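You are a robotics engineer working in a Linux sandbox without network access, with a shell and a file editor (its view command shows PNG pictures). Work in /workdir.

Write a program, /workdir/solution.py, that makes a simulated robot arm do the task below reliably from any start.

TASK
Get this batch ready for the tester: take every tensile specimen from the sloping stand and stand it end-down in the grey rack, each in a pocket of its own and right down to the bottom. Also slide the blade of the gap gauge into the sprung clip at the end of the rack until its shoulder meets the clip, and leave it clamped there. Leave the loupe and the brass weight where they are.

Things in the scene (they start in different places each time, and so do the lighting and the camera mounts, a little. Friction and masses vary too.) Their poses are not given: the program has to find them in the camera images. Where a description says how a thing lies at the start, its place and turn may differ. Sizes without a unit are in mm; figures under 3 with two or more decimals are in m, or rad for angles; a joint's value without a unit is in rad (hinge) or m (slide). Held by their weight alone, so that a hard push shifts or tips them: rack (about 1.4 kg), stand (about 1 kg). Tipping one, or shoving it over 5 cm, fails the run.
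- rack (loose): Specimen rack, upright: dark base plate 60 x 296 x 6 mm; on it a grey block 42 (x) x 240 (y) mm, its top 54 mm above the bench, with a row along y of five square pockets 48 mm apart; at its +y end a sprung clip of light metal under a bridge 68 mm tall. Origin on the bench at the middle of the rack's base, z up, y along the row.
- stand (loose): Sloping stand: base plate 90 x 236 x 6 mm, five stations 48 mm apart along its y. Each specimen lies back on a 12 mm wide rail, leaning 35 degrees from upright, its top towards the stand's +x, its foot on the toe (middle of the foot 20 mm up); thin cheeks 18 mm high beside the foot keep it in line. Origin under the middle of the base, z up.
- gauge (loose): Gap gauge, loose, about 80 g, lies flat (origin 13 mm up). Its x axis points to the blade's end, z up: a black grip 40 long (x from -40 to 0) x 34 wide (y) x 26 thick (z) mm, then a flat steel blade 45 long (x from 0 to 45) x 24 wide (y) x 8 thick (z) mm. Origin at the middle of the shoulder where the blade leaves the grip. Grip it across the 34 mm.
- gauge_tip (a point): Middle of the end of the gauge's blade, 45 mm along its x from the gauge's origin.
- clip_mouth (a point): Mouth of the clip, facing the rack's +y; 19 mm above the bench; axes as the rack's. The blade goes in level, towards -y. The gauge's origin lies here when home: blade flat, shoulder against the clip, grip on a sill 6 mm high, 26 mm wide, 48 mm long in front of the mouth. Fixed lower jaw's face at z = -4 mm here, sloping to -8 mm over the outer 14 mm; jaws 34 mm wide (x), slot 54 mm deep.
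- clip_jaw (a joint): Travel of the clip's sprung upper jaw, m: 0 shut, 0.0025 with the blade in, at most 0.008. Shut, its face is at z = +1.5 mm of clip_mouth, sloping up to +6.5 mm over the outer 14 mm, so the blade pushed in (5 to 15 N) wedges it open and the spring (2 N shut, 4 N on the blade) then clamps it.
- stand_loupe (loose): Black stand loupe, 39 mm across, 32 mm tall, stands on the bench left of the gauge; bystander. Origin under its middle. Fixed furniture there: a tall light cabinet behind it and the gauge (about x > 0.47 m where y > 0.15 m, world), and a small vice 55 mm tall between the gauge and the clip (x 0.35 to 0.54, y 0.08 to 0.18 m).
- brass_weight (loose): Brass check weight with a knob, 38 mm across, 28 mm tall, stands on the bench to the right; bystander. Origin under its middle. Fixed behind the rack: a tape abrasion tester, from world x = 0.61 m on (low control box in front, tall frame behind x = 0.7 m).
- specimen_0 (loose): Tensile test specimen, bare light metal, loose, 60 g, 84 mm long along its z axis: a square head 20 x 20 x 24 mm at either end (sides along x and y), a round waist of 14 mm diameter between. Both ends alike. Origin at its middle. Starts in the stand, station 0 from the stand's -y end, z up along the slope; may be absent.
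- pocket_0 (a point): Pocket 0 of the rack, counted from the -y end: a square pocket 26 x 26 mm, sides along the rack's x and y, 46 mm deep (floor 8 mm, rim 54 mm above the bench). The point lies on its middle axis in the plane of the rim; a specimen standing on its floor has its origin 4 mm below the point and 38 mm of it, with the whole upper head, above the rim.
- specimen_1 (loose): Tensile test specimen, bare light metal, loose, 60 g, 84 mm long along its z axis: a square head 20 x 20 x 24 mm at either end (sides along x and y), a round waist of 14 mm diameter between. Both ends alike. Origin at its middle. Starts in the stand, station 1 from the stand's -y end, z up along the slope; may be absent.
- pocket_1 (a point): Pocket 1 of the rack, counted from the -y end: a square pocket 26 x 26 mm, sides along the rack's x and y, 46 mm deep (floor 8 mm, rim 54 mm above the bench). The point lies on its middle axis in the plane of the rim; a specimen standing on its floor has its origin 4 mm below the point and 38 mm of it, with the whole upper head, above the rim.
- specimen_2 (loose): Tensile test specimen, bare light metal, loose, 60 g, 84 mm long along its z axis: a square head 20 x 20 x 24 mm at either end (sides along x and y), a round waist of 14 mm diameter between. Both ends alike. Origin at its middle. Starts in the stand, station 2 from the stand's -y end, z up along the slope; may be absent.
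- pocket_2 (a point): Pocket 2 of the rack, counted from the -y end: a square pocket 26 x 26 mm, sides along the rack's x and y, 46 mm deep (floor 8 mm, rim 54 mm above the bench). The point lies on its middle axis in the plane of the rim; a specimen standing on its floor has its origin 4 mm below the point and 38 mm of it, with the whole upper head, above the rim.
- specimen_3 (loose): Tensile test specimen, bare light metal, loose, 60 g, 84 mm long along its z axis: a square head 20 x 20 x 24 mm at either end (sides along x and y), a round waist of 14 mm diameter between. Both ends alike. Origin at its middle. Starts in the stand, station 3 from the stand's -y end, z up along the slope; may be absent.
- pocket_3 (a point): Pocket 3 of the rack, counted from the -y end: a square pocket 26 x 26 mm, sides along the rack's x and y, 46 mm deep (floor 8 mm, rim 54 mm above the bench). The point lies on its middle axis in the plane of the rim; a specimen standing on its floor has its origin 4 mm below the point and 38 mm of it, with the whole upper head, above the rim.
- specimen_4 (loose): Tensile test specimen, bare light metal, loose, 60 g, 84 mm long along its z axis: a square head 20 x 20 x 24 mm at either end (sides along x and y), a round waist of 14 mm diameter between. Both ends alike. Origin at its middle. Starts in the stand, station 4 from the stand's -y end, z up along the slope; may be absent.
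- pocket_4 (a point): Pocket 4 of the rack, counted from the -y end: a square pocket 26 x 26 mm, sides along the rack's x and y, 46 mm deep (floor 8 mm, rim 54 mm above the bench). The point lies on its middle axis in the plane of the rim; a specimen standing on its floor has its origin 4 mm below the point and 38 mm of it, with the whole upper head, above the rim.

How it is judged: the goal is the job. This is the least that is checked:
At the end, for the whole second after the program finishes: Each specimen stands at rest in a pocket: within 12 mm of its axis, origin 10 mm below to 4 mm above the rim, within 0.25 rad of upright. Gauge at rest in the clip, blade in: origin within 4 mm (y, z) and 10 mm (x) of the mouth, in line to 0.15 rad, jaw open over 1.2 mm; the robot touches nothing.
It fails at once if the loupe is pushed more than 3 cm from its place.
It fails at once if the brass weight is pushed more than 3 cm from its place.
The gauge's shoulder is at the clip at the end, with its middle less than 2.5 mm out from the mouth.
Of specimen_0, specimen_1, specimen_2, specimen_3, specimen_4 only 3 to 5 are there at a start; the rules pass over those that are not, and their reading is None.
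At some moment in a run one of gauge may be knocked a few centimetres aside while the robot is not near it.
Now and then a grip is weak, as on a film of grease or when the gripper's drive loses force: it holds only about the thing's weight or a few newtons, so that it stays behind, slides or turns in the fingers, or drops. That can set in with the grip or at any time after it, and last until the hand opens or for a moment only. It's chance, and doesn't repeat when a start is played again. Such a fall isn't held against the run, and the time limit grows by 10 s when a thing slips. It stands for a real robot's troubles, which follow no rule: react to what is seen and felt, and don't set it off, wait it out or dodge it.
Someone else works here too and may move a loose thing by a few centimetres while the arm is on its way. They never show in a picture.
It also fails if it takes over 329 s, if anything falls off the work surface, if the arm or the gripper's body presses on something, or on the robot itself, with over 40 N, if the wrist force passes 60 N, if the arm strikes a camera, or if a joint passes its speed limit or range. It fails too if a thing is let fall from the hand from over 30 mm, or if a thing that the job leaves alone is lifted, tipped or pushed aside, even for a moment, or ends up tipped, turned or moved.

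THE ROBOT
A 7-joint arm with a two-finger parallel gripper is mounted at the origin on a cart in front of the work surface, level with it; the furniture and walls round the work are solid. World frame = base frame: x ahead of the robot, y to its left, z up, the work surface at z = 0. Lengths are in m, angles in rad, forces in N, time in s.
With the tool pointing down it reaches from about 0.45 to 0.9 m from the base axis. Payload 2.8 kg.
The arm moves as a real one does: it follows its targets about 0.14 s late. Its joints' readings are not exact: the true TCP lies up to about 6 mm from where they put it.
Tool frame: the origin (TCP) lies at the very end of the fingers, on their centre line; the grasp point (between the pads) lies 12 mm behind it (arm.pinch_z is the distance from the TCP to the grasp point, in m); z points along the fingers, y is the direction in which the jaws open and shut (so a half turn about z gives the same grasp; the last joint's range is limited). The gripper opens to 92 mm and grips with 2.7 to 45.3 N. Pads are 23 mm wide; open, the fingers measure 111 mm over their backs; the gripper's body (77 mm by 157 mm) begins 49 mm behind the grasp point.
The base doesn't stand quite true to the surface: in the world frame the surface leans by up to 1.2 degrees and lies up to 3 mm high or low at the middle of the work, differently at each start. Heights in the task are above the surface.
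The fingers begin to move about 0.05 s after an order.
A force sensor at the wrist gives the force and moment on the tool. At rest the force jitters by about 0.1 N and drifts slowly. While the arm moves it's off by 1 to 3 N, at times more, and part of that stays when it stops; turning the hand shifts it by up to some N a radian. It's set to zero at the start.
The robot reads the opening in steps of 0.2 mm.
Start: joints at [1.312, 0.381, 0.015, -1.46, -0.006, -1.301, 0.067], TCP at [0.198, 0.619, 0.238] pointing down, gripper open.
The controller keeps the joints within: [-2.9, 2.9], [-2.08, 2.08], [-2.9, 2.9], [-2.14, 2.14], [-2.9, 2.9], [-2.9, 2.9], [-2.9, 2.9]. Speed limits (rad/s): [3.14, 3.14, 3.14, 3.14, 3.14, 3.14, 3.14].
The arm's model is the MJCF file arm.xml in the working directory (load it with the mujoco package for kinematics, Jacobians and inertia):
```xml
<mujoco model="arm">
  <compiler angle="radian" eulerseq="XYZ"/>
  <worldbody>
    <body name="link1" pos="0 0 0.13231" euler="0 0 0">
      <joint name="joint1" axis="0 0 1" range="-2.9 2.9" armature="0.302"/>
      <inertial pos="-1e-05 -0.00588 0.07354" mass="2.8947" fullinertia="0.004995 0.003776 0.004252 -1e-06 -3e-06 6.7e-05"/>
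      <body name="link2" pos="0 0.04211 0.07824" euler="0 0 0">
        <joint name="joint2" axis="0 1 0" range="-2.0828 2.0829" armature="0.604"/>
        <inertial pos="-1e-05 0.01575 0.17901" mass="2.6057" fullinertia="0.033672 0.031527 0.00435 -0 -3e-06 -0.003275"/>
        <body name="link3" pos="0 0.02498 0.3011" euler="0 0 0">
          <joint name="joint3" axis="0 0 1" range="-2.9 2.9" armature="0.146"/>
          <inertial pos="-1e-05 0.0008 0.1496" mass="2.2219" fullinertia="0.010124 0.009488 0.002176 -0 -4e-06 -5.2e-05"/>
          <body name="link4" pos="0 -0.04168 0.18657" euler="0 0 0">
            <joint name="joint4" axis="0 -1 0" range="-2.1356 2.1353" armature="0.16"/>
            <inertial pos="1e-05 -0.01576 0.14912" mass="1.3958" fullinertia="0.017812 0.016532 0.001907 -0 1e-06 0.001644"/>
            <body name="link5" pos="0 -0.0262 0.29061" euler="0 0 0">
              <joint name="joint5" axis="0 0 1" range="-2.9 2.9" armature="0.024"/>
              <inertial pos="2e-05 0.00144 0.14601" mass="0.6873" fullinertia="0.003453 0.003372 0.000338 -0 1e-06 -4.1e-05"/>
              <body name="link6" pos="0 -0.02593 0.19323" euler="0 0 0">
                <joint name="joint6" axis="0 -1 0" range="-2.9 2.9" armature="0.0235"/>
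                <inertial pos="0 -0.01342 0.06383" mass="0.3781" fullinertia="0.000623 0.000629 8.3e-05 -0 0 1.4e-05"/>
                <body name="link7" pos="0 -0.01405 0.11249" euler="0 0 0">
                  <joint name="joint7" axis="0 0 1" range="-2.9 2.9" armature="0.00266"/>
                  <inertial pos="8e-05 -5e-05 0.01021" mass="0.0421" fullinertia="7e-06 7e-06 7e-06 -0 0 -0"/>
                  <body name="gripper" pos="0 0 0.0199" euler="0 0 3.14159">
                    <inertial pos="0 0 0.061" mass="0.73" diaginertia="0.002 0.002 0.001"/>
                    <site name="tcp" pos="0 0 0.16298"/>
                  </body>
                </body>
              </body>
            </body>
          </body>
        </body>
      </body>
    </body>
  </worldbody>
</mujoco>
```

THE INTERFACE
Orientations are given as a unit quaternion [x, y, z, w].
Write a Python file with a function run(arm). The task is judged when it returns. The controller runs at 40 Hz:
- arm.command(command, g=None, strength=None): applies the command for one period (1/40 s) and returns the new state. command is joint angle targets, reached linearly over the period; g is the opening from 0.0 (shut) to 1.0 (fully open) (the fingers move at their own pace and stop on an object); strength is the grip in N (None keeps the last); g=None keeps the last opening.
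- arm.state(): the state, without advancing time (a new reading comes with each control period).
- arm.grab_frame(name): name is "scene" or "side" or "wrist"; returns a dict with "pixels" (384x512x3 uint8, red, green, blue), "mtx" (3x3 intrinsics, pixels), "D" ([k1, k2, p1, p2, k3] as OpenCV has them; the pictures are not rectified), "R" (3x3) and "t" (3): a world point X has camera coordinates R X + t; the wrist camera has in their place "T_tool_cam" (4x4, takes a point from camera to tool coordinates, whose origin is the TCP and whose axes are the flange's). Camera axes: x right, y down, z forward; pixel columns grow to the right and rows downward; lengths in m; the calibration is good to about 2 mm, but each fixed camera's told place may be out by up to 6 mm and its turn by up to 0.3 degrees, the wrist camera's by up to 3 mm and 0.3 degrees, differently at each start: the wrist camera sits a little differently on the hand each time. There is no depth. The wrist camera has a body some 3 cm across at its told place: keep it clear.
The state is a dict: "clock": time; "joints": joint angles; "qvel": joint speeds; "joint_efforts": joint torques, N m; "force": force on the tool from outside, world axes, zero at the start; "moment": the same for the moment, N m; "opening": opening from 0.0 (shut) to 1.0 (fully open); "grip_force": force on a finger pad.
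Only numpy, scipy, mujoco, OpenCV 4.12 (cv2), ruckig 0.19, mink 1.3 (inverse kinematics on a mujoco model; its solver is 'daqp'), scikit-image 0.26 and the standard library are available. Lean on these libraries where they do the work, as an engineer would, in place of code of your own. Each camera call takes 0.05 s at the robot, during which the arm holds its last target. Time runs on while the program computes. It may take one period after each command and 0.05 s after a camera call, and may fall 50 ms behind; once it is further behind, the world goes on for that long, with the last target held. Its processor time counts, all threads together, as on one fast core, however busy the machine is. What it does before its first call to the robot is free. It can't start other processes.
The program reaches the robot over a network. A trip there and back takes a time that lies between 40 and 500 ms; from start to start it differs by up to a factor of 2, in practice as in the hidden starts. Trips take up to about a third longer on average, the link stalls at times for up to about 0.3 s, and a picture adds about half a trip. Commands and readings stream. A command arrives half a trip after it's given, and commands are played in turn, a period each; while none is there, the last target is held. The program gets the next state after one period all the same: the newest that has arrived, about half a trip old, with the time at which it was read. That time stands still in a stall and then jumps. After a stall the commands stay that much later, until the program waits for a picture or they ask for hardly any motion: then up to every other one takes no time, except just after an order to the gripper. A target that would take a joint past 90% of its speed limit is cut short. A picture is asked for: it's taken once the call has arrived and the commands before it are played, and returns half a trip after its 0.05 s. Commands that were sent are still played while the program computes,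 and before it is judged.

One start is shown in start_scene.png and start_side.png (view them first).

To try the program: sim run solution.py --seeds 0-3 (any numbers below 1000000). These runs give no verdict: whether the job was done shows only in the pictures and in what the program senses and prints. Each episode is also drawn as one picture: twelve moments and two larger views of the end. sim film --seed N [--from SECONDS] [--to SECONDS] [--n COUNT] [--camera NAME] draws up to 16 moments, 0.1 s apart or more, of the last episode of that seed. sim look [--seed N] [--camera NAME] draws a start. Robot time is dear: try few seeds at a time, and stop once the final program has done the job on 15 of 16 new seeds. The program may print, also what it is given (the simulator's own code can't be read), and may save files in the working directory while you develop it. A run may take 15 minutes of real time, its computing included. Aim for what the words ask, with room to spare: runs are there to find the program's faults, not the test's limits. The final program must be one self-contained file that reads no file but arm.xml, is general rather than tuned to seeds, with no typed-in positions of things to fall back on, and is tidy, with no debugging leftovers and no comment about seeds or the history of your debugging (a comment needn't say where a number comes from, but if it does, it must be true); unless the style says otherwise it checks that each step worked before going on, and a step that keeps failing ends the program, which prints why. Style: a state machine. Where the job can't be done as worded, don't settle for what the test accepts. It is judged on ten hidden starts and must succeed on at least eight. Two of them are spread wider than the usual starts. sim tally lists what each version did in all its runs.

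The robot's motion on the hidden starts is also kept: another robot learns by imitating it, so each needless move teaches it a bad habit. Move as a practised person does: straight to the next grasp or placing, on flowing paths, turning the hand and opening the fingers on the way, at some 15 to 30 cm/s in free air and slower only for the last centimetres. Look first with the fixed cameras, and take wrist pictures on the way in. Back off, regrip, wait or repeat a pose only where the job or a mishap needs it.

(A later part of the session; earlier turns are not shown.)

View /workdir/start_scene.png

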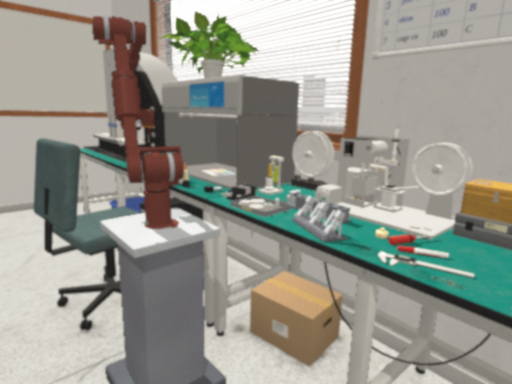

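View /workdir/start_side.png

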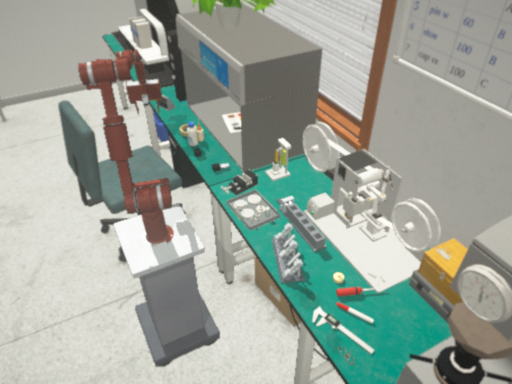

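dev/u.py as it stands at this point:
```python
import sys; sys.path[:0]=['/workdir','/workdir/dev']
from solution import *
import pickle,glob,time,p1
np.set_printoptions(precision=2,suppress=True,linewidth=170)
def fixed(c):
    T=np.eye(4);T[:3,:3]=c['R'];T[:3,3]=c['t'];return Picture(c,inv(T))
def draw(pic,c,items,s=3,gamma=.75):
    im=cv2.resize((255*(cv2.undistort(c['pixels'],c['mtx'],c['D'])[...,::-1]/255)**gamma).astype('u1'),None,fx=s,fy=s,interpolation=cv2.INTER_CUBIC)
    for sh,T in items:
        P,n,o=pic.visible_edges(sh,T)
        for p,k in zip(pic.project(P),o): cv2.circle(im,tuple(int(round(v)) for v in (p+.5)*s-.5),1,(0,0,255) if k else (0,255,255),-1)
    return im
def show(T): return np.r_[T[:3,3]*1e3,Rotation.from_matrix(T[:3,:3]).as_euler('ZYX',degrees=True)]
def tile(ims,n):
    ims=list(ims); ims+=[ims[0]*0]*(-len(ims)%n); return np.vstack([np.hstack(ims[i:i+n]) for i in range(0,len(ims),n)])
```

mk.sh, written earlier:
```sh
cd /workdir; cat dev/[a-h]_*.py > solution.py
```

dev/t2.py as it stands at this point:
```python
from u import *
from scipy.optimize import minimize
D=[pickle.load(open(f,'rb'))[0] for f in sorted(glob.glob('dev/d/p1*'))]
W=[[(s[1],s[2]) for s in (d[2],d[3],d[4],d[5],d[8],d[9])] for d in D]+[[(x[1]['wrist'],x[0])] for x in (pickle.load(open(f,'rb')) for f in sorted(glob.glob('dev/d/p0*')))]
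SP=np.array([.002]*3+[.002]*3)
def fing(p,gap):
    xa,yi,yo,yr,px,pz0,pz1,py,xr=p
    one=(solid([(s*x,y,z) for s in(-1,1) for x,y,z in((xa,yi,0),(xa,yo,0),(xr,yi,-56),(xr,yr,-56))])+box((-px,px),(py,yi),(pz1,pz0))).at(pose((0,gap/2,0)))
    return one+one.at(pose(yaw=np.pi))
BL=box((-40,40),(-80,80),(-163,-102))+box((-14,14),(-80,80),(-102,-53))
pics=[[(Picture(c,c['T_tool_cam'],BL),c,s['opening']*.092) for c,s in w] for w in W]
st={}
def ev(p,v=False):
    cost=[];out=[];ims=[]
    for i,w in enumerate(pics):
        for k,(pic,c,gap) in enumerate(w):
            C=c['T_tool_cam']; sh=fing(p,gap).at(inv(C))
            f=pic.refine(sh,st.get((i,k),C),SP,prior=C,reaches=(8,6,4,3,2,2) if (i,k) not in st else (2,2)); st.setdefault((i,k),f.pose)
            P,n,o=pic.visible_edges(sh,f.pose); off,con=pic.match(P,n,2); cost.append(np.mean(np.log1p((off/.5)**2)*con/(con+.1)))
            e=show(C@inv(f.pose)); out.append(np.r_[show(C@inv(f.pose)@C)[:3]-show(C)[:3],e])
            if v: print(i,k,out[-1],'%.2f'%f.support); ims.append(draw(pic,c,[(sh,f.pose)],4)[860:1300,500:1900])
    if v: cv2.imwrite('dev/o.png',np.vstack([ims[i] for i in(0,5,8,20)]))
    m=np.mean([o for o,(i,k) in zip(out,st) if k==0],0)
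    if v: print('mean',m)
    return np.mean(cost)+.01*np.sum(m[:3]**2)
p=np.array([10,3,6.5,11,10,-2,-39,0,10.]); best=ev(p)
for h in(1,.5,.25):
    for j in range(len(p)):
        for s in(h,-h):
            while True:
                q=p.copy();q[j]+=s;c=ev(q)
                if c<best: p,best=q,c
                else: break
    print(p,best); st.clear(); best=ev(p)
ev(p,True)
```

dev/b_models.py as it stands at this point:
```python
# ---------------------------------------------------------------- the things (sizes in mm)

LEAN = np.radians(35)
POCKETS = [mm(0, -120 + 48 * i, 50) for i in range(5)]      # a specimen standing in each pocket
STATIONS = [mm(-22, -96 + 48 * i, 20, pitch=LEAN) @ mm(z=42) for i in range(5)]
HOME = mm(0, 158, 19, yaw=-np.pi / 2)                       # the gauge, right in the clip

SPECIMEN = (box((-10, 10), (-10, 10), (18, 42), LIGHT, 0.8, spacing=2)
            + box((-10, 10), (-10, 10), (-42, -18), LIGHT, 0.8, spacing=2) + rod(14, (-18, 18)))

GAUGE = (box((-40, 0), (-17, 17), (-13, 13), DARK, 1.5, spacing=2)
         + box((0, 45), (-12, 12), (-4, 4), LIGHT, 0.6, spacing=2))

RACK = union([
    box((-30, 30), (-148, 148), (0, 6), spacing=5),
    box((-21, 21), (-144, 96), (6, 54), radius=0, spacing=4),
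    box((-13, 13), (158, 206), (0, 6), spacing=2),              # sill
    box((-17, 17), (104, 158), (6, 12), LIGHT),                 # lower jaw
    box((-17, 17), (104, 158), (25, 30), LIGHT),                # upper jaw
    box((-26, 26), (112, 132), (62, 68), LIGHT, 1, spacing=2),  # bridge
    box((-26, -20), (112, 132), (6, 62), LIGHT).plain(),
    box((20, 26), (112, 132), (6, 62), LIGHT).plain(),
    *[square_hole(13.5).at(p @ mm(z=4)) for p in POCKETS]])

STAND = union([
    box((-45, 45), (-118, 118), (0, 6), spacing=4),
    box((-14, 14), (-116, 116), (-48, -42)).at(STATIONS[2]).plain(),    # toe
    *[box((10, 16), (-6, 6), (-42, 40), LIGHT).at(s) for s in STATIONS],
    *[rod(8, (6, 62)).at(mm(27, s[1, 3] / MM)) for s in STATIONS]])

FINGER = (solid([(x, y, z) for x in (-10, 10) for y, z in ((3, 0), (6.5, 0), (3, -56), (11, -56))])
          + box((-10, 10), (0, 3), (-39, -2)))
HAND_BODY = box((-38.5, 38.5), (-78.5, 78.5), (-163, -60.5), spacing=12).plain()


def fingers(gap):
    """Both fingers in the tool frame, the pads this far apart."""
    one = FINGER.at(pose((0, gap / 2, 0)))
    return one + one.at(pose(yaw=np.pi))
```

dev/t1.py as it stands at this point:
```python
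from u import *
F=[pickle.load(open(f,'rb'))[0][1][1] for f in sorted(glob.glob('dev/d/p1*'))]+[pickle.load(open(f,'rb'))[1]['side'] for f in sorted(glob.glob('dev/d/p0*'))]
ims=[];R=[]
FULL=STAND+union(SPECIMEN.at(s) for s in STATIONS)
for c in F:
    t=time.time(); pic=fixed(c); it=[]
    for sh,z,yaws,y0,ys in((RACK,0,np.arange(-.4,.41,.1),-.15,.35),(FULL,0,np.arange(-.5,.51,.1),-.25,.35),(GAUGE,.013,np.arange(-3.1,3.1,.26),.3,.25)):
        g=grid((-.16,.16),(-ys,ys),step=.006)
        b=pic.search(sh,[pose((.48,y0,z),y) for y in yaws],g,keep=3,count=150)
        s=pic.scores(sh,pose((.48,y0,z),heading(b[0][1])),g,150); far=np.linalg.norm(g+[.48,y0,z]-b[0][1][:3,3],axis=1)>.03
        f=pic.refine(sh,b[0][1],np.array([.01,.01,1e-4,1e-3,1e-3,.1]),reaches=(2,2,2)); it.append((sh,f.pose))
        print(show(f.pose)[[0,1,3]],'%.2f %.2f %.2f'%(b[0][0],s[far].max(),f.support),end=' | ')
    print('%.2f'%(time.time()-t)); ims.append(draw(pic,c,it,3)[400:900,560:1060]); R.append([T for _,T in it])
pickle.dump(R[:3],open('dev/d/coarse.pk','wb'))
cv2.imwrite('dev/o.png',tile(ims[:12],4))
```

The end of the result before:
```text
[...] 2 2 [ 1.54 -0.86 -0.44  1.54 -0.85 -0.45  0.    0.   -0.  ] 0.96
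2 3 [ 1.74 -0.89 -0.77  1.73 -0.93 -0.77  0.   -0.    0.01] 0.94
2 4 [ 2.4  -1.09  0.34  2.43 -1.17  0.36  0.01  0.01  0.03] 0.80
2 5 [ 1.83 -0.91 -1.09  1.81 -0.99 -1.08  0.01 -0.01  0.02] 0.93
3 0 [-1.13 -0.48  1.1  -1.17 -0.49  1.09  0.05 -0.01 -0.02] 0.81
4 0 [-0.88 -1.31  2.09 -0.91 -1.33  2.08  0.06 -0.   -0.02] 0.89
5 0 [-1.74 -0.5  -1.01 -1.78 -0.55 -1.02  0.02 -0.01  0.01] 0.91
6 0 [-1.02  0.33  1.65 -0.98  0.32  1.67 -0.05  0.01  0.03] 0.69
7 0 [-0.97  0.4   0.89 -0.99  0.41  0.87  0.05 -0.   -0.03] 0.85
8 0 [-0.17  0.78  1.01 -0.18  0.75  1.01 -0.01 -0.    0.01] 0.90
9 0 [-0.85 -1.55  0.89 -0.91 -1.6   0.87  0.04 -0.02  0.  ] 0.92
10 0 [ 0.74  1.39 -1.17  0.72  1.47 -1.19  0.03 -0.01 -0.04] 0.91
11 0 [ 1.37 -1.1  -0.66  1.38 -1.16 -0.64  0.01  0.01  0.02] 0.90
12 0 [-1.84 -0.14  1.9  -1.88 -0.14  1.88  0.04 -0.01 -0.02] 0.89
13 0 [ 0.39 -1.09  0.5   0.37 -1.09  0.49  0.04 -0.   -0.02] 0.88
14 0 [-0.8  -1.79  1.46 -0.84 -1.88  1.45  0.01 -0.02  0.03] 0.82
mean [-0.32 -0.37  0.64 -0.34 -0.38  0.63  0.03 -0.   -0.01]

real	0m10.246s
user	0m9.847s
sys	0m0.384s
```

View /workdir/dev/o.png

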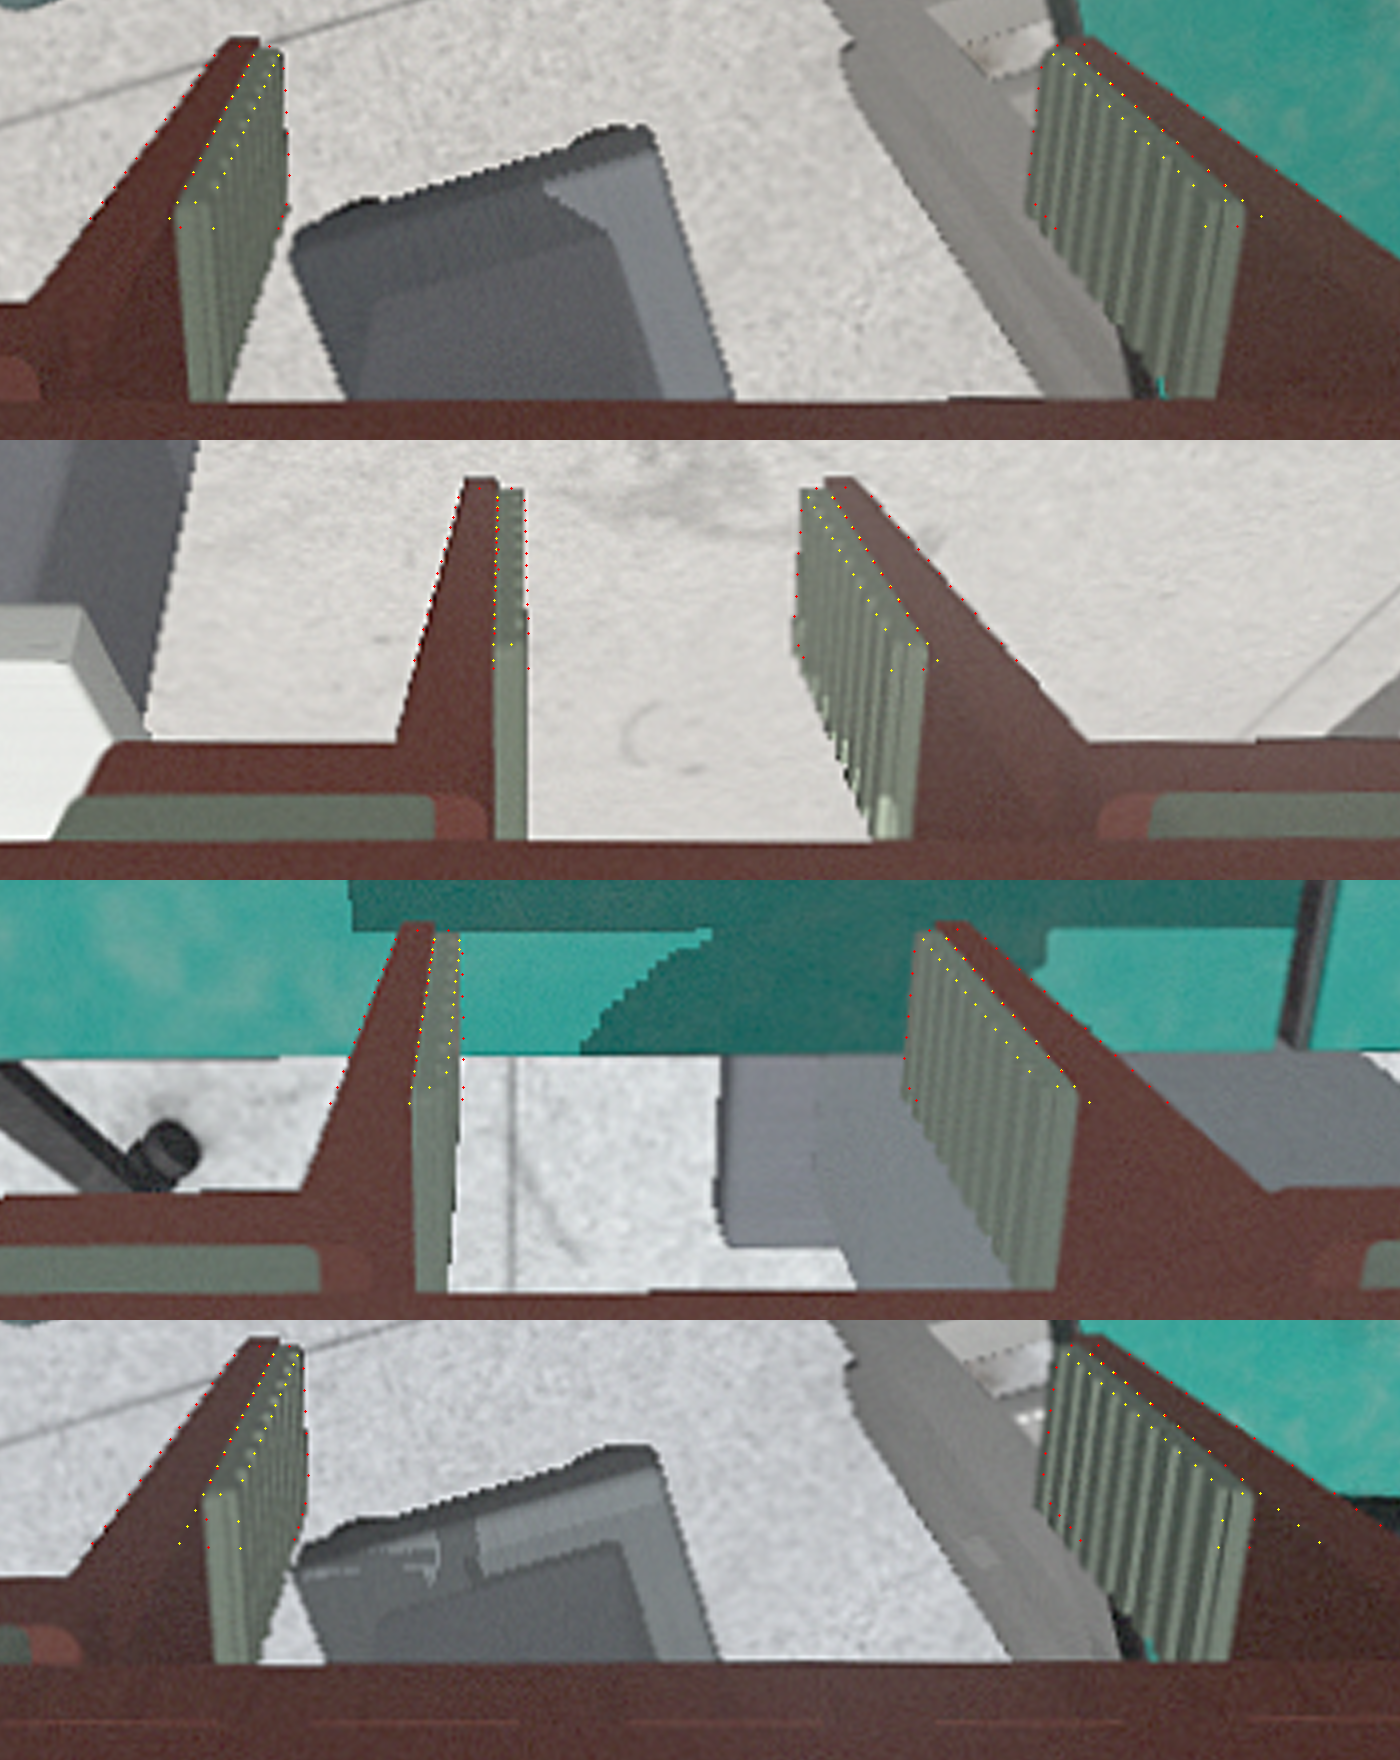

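```bash
cd /workdir; python - <<'E'
s=open('dev/t2.py').read()
s=s.replace('+box((-14,14),(-80,80),(-102,-53))','')
s=s.replace('xa,yi,yo,yr,px,pz0,pz1,py,xr=p','xa,yi,yo,yr,px,pz0,pz1,py,xr,zt,r=p')
s=s.replace("((xa,yi,0),(xa,yo,0),(xr,yi,-56),(xr,yr,-56))])+box((-px,px),(py,yi),(pz1,pz0)))","((xa,yi,zt),(xa,yo,zt),(xr,yi,-50),(xr,yr,-50))],creases=False,spacing=1)+box((-px,px),(py,yi),(pz1,pz0),radius=r,spacing=1))")
s=s.replace("p=np.array([10,3,6.5,11,10,-2,-39,0,10.])","p=np.array([10.5,3,7,10.5,10,-2,-38.5,0,10.5,0,.5])")
s=s.replace("(s[1],s[2]) for s in (d[2],d[3],d[4],d[5],d[8],d[9])","(s[1],s[2]) for s in (d[2],d[3],d[4],d[5],d[7],d[9])")
s=s.replace("return np.mean(cost)+","return .1*np.array(out[:18]).reshape(3,6,-1)[...,:3].var(1).sum()+np.mean(cost)+").replace("(1,.5,.25)","(.5,.5,.25,.25,.1)")
open('dev/t2.py','w').write(s)
E
export OMP_NUM_THREADS=1; time python dev/t2.py
```

View /workdir/dev/o.png

```text
[ 11.    3.    6.5  10.   10.    0.5 -39.    0.   10.5   0.5   0.5] 0.5054127834957919
[ 10.5   3.    6.5  10.   10.    0.  -39.5   0.   10.5   1.    0.5] 0.4568559705711426
[ 10.5    3.     6.75  10.    10.    -0.25 -39.5   -0.25  10.5    1.     0.5 ] 0.4110519071749498
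[ 10.5    3.     6.75  10.    10.    -0.75 -39.5   -0.25  10.5    1.     0.5 ] 0.3872754559716611
[ 10.4    2.9    6.65  10.1   10.1   -0.75 -39.5   -0.35  10.5    1.     0.4 ] 0.3613151983939605
0 0 [ 0.2   1.66  0.87  0.24  1.71  0.88  0.03  0.02 -0.03] 0.88
0 1 [ 0.21  1.67  0.78  0.24  1.72  0.79  0.04  0.02 -0.04] 0.87
0 2 [ 0.22  1.62  0.69  0.26  1.73  0.7  -0.01  0.01 -0.04] 0.91
0 3 [ 0.23  1.69  0.69  0.29  1.75  0.71 -0.02  0.02 -0.01] 0.90
0 4 [ 0.07  1.75  0.96  0.15  1.8   0.99 -0.03  0.03 -0.01] 0.92
0 5 [ 0.2   1.68  0.77  0.27  1.77  0.78 -0.02  0.02 -0.03] 0.91
1 0 [ 0.63 -1.36  1.14  0.68 -1.27  1.15  0.06  0.03 -0.06] 0.85
1 1 [ 0.64 -1.33  1.11  0.68 -1.28  1.12  0.06  0.02 -0.05] 0.79
1 2 [ 0.62 -1.51  1.07  0.68 -1.28  1.07 -0.02  0.02 -0.09] 0.86
1 3 [ 0.72 -1.27  0.95  0.77 -1.32  0.98  0.01  0.02  0.01] 0.92
1 4 [ 0.45 -1.39  1.28  0.58 -1.19  1.31 -0.02  0.05 -0.07] 0.89
1 5 [ 0.68 -1.37  0.96  0.75 -1.31  0.98 -0.01  0.03 -0.02] 0.90
2 0 [ 1.31 -0.56  0.07  1.37 -0.71  0.12 -0.07  0.01  0.09] 0.93
2 1 [ 1.32 -0.55 -0.01  1.39 -0.7   0.05 -0.06  0.02  0.09] 0.89
2 2 [ 1.37 -0.64 -0.01  1.39 -0.7   0.01 -0.06  0.    0.05] 0.93
2 3 [ 1.36 -0.49  0.07  1.38 -0.67  0.1  -0.04  0.    0.09] 0.93
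2 4 [ 1.22 -0.54  0.07  1.27 -0.64  0.1  -0.03  0.02  0.05] 0.91
2 5 [ 1.49 -0.46 -0.45  1.52 -0.8  -0.38 -0.01  0.01  0.14] 0.93
3 0 [-1.1  -0.42  1.56 -1.07 -0.4   1.58  0.03  0.02 -0.03] 0.79
4 0 [-0.89 -1.21  2.55 -0.81 -1.22  2.59  0.05  0.04 -0.02] 0.91
5 0 [-1.58 -0.37 -1.89 -1.57 -0.37 -1.89  0.07  0.01 -0.04] 0.89
6 0 [-2.9  -1.02 -0.83 -2.92 -1.03 -0.83 -0.07 -0.02  0.04] 0.90
7 0 [-0.99  0.59  1.18 -0.9   0.51  1.23  0.05  0.04  0.01] 0.86
8 0 [-0.14  0.86  1.13 -0.1   0.77  1.16 -0.1   0.    0.08] 0.90
9 0 [-0.79 -1.45  1.26 -0.88 -1.51  1.23  0.   -0.03  0.03] 0.88
10 0 [ 0.8   1.52 -1.1   0.8   1.59 -1.11  0.04  0.01 -0.05] 0.88
11 0 [ 1.38 -0.93 -0.51  1.45 -1.15 -0.45 -0.04  0.02  0.11] 0.90
12 0 [-1.84 -0.1   2.22 -1.8  -0.07  2.24 -0.02  0.01 -0.  ] 0.90
13 0 [ 0.44 -1.07  0.78  0.44 -1.02  0.78  0.   -0.   -0.02] 0.86
14 0 [-0.74 -1.65  1.79 -0.78 -1.79  1.79 -0.03 -0.02  0.07] 0.79
mean [-0.41 -0.37  0.68 -0.39 -0.4   0.7   0.    0.01  0.01]

real	0m28.570s
user	0m28.115s
sys	0m0.428s
```

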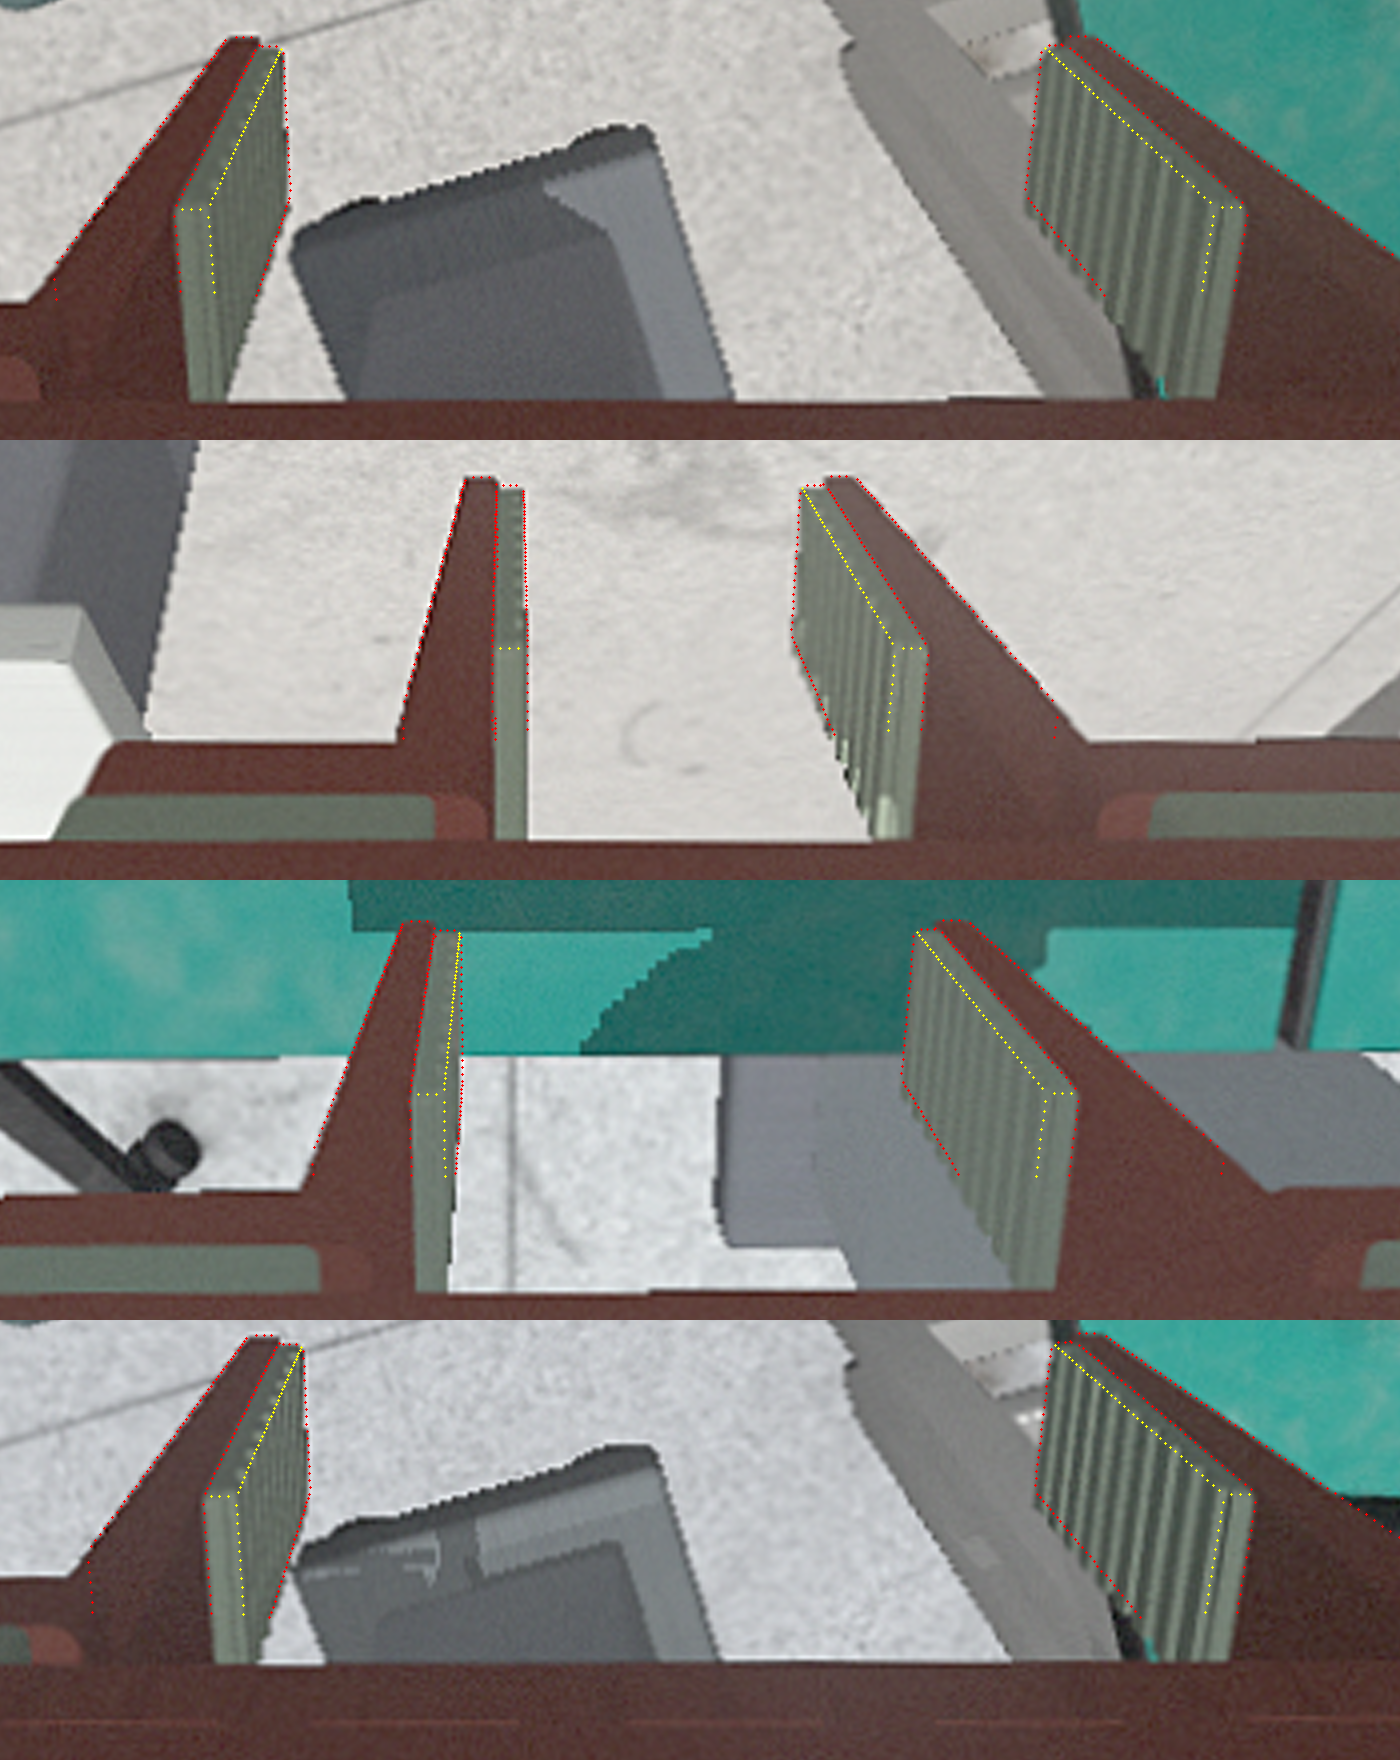

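```bash
cd /workdir; python - <<'E'
s=open('dev/b_models.py').read()
i=s.index('FINGER =');j=s.index('def fingers')
s=s[:i]+'''FINGER = (solid([(x, y, z) for x in (-10.5, 10.5) for y, z in ((2.9, 0), (6.7, 0), (2.9, -51), (10.1, -51))],
                creases=False, spacing=1)
          + box((-10.1, 10.1), (-0.3, 2.9), (-40.5, -1.8), spacing=1))
HOUSING = box((-41, 41), (-82, 82), (-163, -103)).plain()       # what the wrist camera sees of the hand
CARRIAGE = box((-13, 13), (3, 50), (-103, -54)).plain()


'''+'''def both_sides(shape, gap):
    """A part of one finger and its twin in the tool frame, the pads this far apart."""
    one = shape.at(pose((0, gap / 2, 0)))
    return one + one.at(pose(yaw=np.pi))


'''
open('dev/b_models.py','w').write(s)
E
sh dev/mk.sh; cat >> dev/u.py <<'E'
def calib(c,s):
    C=c['T_tool_cam']; pic=Picture(c,C,HOUSING,2); sh=both_sides(FINGER,s['opening']*.092).at(inv(C)); r=(-.003,.003)
    T=pic.search(sh,[C],grid(r,r,r,.001))[0][1]
    f=pic.refine(sh,T,np.full(6,.002),prior=C,reaches=(3,3,2,2,2)); return C@inv(f.pose)@C
def wpic(c,s,C,extra=NOTHING):
    X=p1.fk(s['joints']); return Picture(c,X@C,(HOUSING+both_sides(FINGER+CARRIAGE,s['opening']*.092).plain()).at(X)+extra,2)
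def tune(make,p,obs,SP,steps=(1,.5,.5,.25,.25),free=None):
    p=np.array(p,float); st=[o[1] for o in obs]
    def ev(p,upd=False):
        cost=[];base=make(p)
        for i,(pic,T0,ex) in enumerate(obs):
            sh=base(ex) if callable(base) else base
            f=pic.refine(sh,st[i],SP,prior=T0,reaches=(2,2))
            if upd: st[i]=f.pose
            P,n,o=pic.visible_edges(sh,f.pose); off,con=pic.match(P,n,3); cost.append(np.mean((np.log1p((off/.6)**2)-2)*con/(con+.1)))
        return np.mean(cost)
    for h in steps:
        ev(p,True); best=ev(p)
        for j in free or range(len(p)):
            for s in(h,-h):
                for _ in range(4):
                    q=p.copy();q[j]+=s;c=ev(q)
                    if c<best-2e-4: p,best=q,c
                    else: break
        print(p,best)
    return p,st
E
cat > dev/t3.py <<'E'
from u import *
D=[pickle.load(open(f,'rb'))[0] for f in sorted(glob.glob('dev/d/p1*'))]; R=pickle.load(open('dev/d/coarse.pk','rb'))
SP=np.array([.02,.02,.005,.012,.012,.1]); ims=[];O=dict(r=[],s=[],g=[])
pres=[[0,2,3,4],[0,1,2,3,4],[0,2,4]]
for i,d in enumerate(D):
    C=calib(d[2][1],d[2][2]); print(show(C))
    for name,sh,T0,ks in(('g',GAUGE,R[i][2],(3,4,5)),('r',RACK,R[i][0],(6,7,8,9)),('s',STAND+union(SPECIMEN.at(STATIONS[j]) for j in pres[i]),R[i][1],(8,9))):
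        for k in ks:
            t=time.time(); pic=wpic(d[k][1],d[k][2],C)
            b=pic.search(sh,[T0@pose(yaw=a) for a in np.arange(-.12,.121,.04)],grid((-.04,.04),(-.04,.04)))
            f=pic.refine(sh,b[0][1],SP,prior=at_height(b[0][1],T0[2,3])); print(i,name,k,show(f.pose),'%.2f %.2f %d t=%.2f'%(b[0][0],f.support,f.seen,time.time()-t))
            if f.good(.4,60): O[name].append((pic,f.pose,pres[i]))
            if (i,k,name) in((0,6,'r'),(1,7,'r'),(0,9,'s'),(2,4,'g')): ims.append(draw(pic,d[k][1],[(sh,f.pose)],3)[:750])
cv2.imwrite('dev/o.png',np.vstack([ims[0][:420],ims[1][200:650],ims[2][280:650],ims[3][100:620]]))
def mks(p):
    fx,r0,r1,px,pr,fz,rb,rs=p; ST=[mm(fx,-96+48*i,fz,pitch=LEAN)@mm(z=42) for i in range(5)]
    b=union([box((-45,45),(-118,118),(0,6),radius=rb,spacing=4),box((-14,14),(-116,116),(-48,-42)).at(ST[2]).plain(),*[box((10,r0),(-6,6),(-42,r1),LIGHT).at(s) for s in ST],*[rod(pr,(6,62)).at(mm(px,s[1,3]/MM)) for s in ST]])
    S=box((-10,10),(-10,10),(18,42),LIGHT,rs,spacing=2)+box((-10,10),(-10,10),(-42,-18),LIGHT,rs,spacing=2)+rod(14,(-18,18))
    return lambda ex:b+union(S.at(ST[j]) for j in ex)
p,st=tune(mks,[-22,16,40,27,8,20,.5,.8],O['s'],SP)
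for T in st: print(show(T))
E
export OMP_NUM_THREADS=1; time python dev/t3.py
```

View /workdir/dev/o.png

```text
[  68.2   -18.16 -143.46   90.08    0.03  -15.04]
0 g 3 [377.94 316.35  13.9    3.62   0.19  -0.06] 0.70 0.96 251 t=0.03
0 g 4 [377.47 316.67  14.47   3.67   0.3   -0.04] 0.67 0.92 251 t=0.03
0 g 5 [377.95 318.27  13.8    3.66   0.06   0.28] 0.71 0.95 228 t=0.03
0 r 6 [ 558.04 -185.92    2.53    4.15    0.37   -0.95] 0.62 0.73 252 t=0.04
0 r 7 [ 555.06 -186.39    0.76    3.99    0.74   -0.8 ] 0.70 0.84 780 t=0.05
0 r 8 [ 554.47 -187.49    0.58    3.9     0.73   -0.23] 0.73 0.96 318 t=0.04
0 r 9 [ 554.71 -186.35   -0.68    3.91   -0.12   -0.17] 0.63 0.70 113 t=0.05
0 s 8 [ 424.62 -369.91    3.09   -1.27    1.56   -0.22] 0.57 0.71 1294 t=0.13
0 s 9 [ 425.74 -369.59    2.91   -1.16    1.06   -0.27] 0.56 0.65 1390 t=0.13
[  68.63  -21.21 -143.2    90.11    0.07  -15.04]
1 g 3 [416.04 304.95  19.28  11.01  -0.16  -0.16] 0.71 0.92 234 t=0.03
1 g 4 [415.62 305.47  20.33  11.24  -0.3   -0.03] 0.67 0.96 234 t=0.03
1 g 5 [416.6  306.76  20.61  11.43  -0.02   0.26] 0.77 0.98 233 t=0.03
1 r 6 [ 557.65 -256.76    6.65   -4.68   -0.09    0.29] 0.70 0.95 122 t=0.05
1 r 7 [ 556.23 -255.79    2.46   -4.53   -0.37   -0.2 ] 0.70 0.75 822 t=0.04
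1 r 8 [ 556.09 -255.79    4.06   -4.67   -0.84    0.39] 0.67 0.76 474 t=0.04
1 r 9 [ 555.41 -255.93    2.07   -4.38   -0.02   -0.04] 0.64 0.63 183 t=0.04
1 s 8 [ 430.73 -379.56    0.99   -1.32    0.52    0.49] 0.65 0.76 1389 t=0.16
1 s 9 [ 431.66 -379.13    1.84   -1.32    0.55    0.53] 0.58 0.71 1453 t=0.15
[  69.31  -20.44 -144.26   89.97   -0.09  -15.05]
2 g 3 [420.19 380.57  19.25  13.5   -0.04   0.5 ] 0.71 0.98 234 t=0.04
2 g 4 [420.52 380.17  19.04  13.51  -0.41   0.68] 0.70 0.92 234 t=0.04
2 g 5 [421.1  380.99  19.44  12.83  -0.34   0.1 ] 0.75 0.95 209 t=0.04
2 r 6 [ 515.44 -314.11    0.01   -1.63   -0.      0.02] 0.36 0.00 0 t=0.02
2 r 7 [ 541.65 -315.1    -2.42   -3.88   -0.7    -0.43] 0.73 0.84 748 t=0.05
2 r 8 [ 557.85 -323.46   -1.08   -4.1    -0.47   -0.08] 0.68 0.84 539 t=0.05
2 r 9 [ 558.14 -322.24   -0.91   -3.73    0.13    0.  ] 0.60 0.73 229 t=0.04
2 s 8 [ 414.37 -334.4    -2.94   -9.95    0.22    0.35] 0.60 0.77 1209 t=0.12
2 s 9 [ 415.14 -333.57   -2.47   -9.77    0.55    0.39] 0.56 0.75 1235 t=0.12
[-20.   15.   38.   27.    8.   20.    1.5   0.8] -0.8610734081363494
[-20.   15.5  38.   27.    8.   20.5   2.    1.3] -0.8936260123037431
[-20.   15.5  37.5  27.    8.   20.5   2.    1.3] -0.8955937258774712
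[-20.    15.5   37.25  27.     8.    20.5    2.     1.3 ] -0.895432360847737
[-20.    15.5   37.75  27.     8.    20.5    2.     1.3 ] -0.8956139169094653
[ 425.27 -369.98    3.51   -1.25    0.32   -0.24]
[ 425.55 -369.6     3.39   -1.2     0.58   -0.28]
[ 431.24 -379.55    1.54   -1.31   -0.62    0.49]
[ 431.81 -379.15    1.7    -1.32   -0.39    0.47]
[ 414.92 -334.41   -2.53   -9.96   -0.85    0.39]
[ 415.62 -333.55   -2.51   -9.92   -0.55    0.49]

real	0m17.641s
user	0m17.356s
sys	0m0.233s
```

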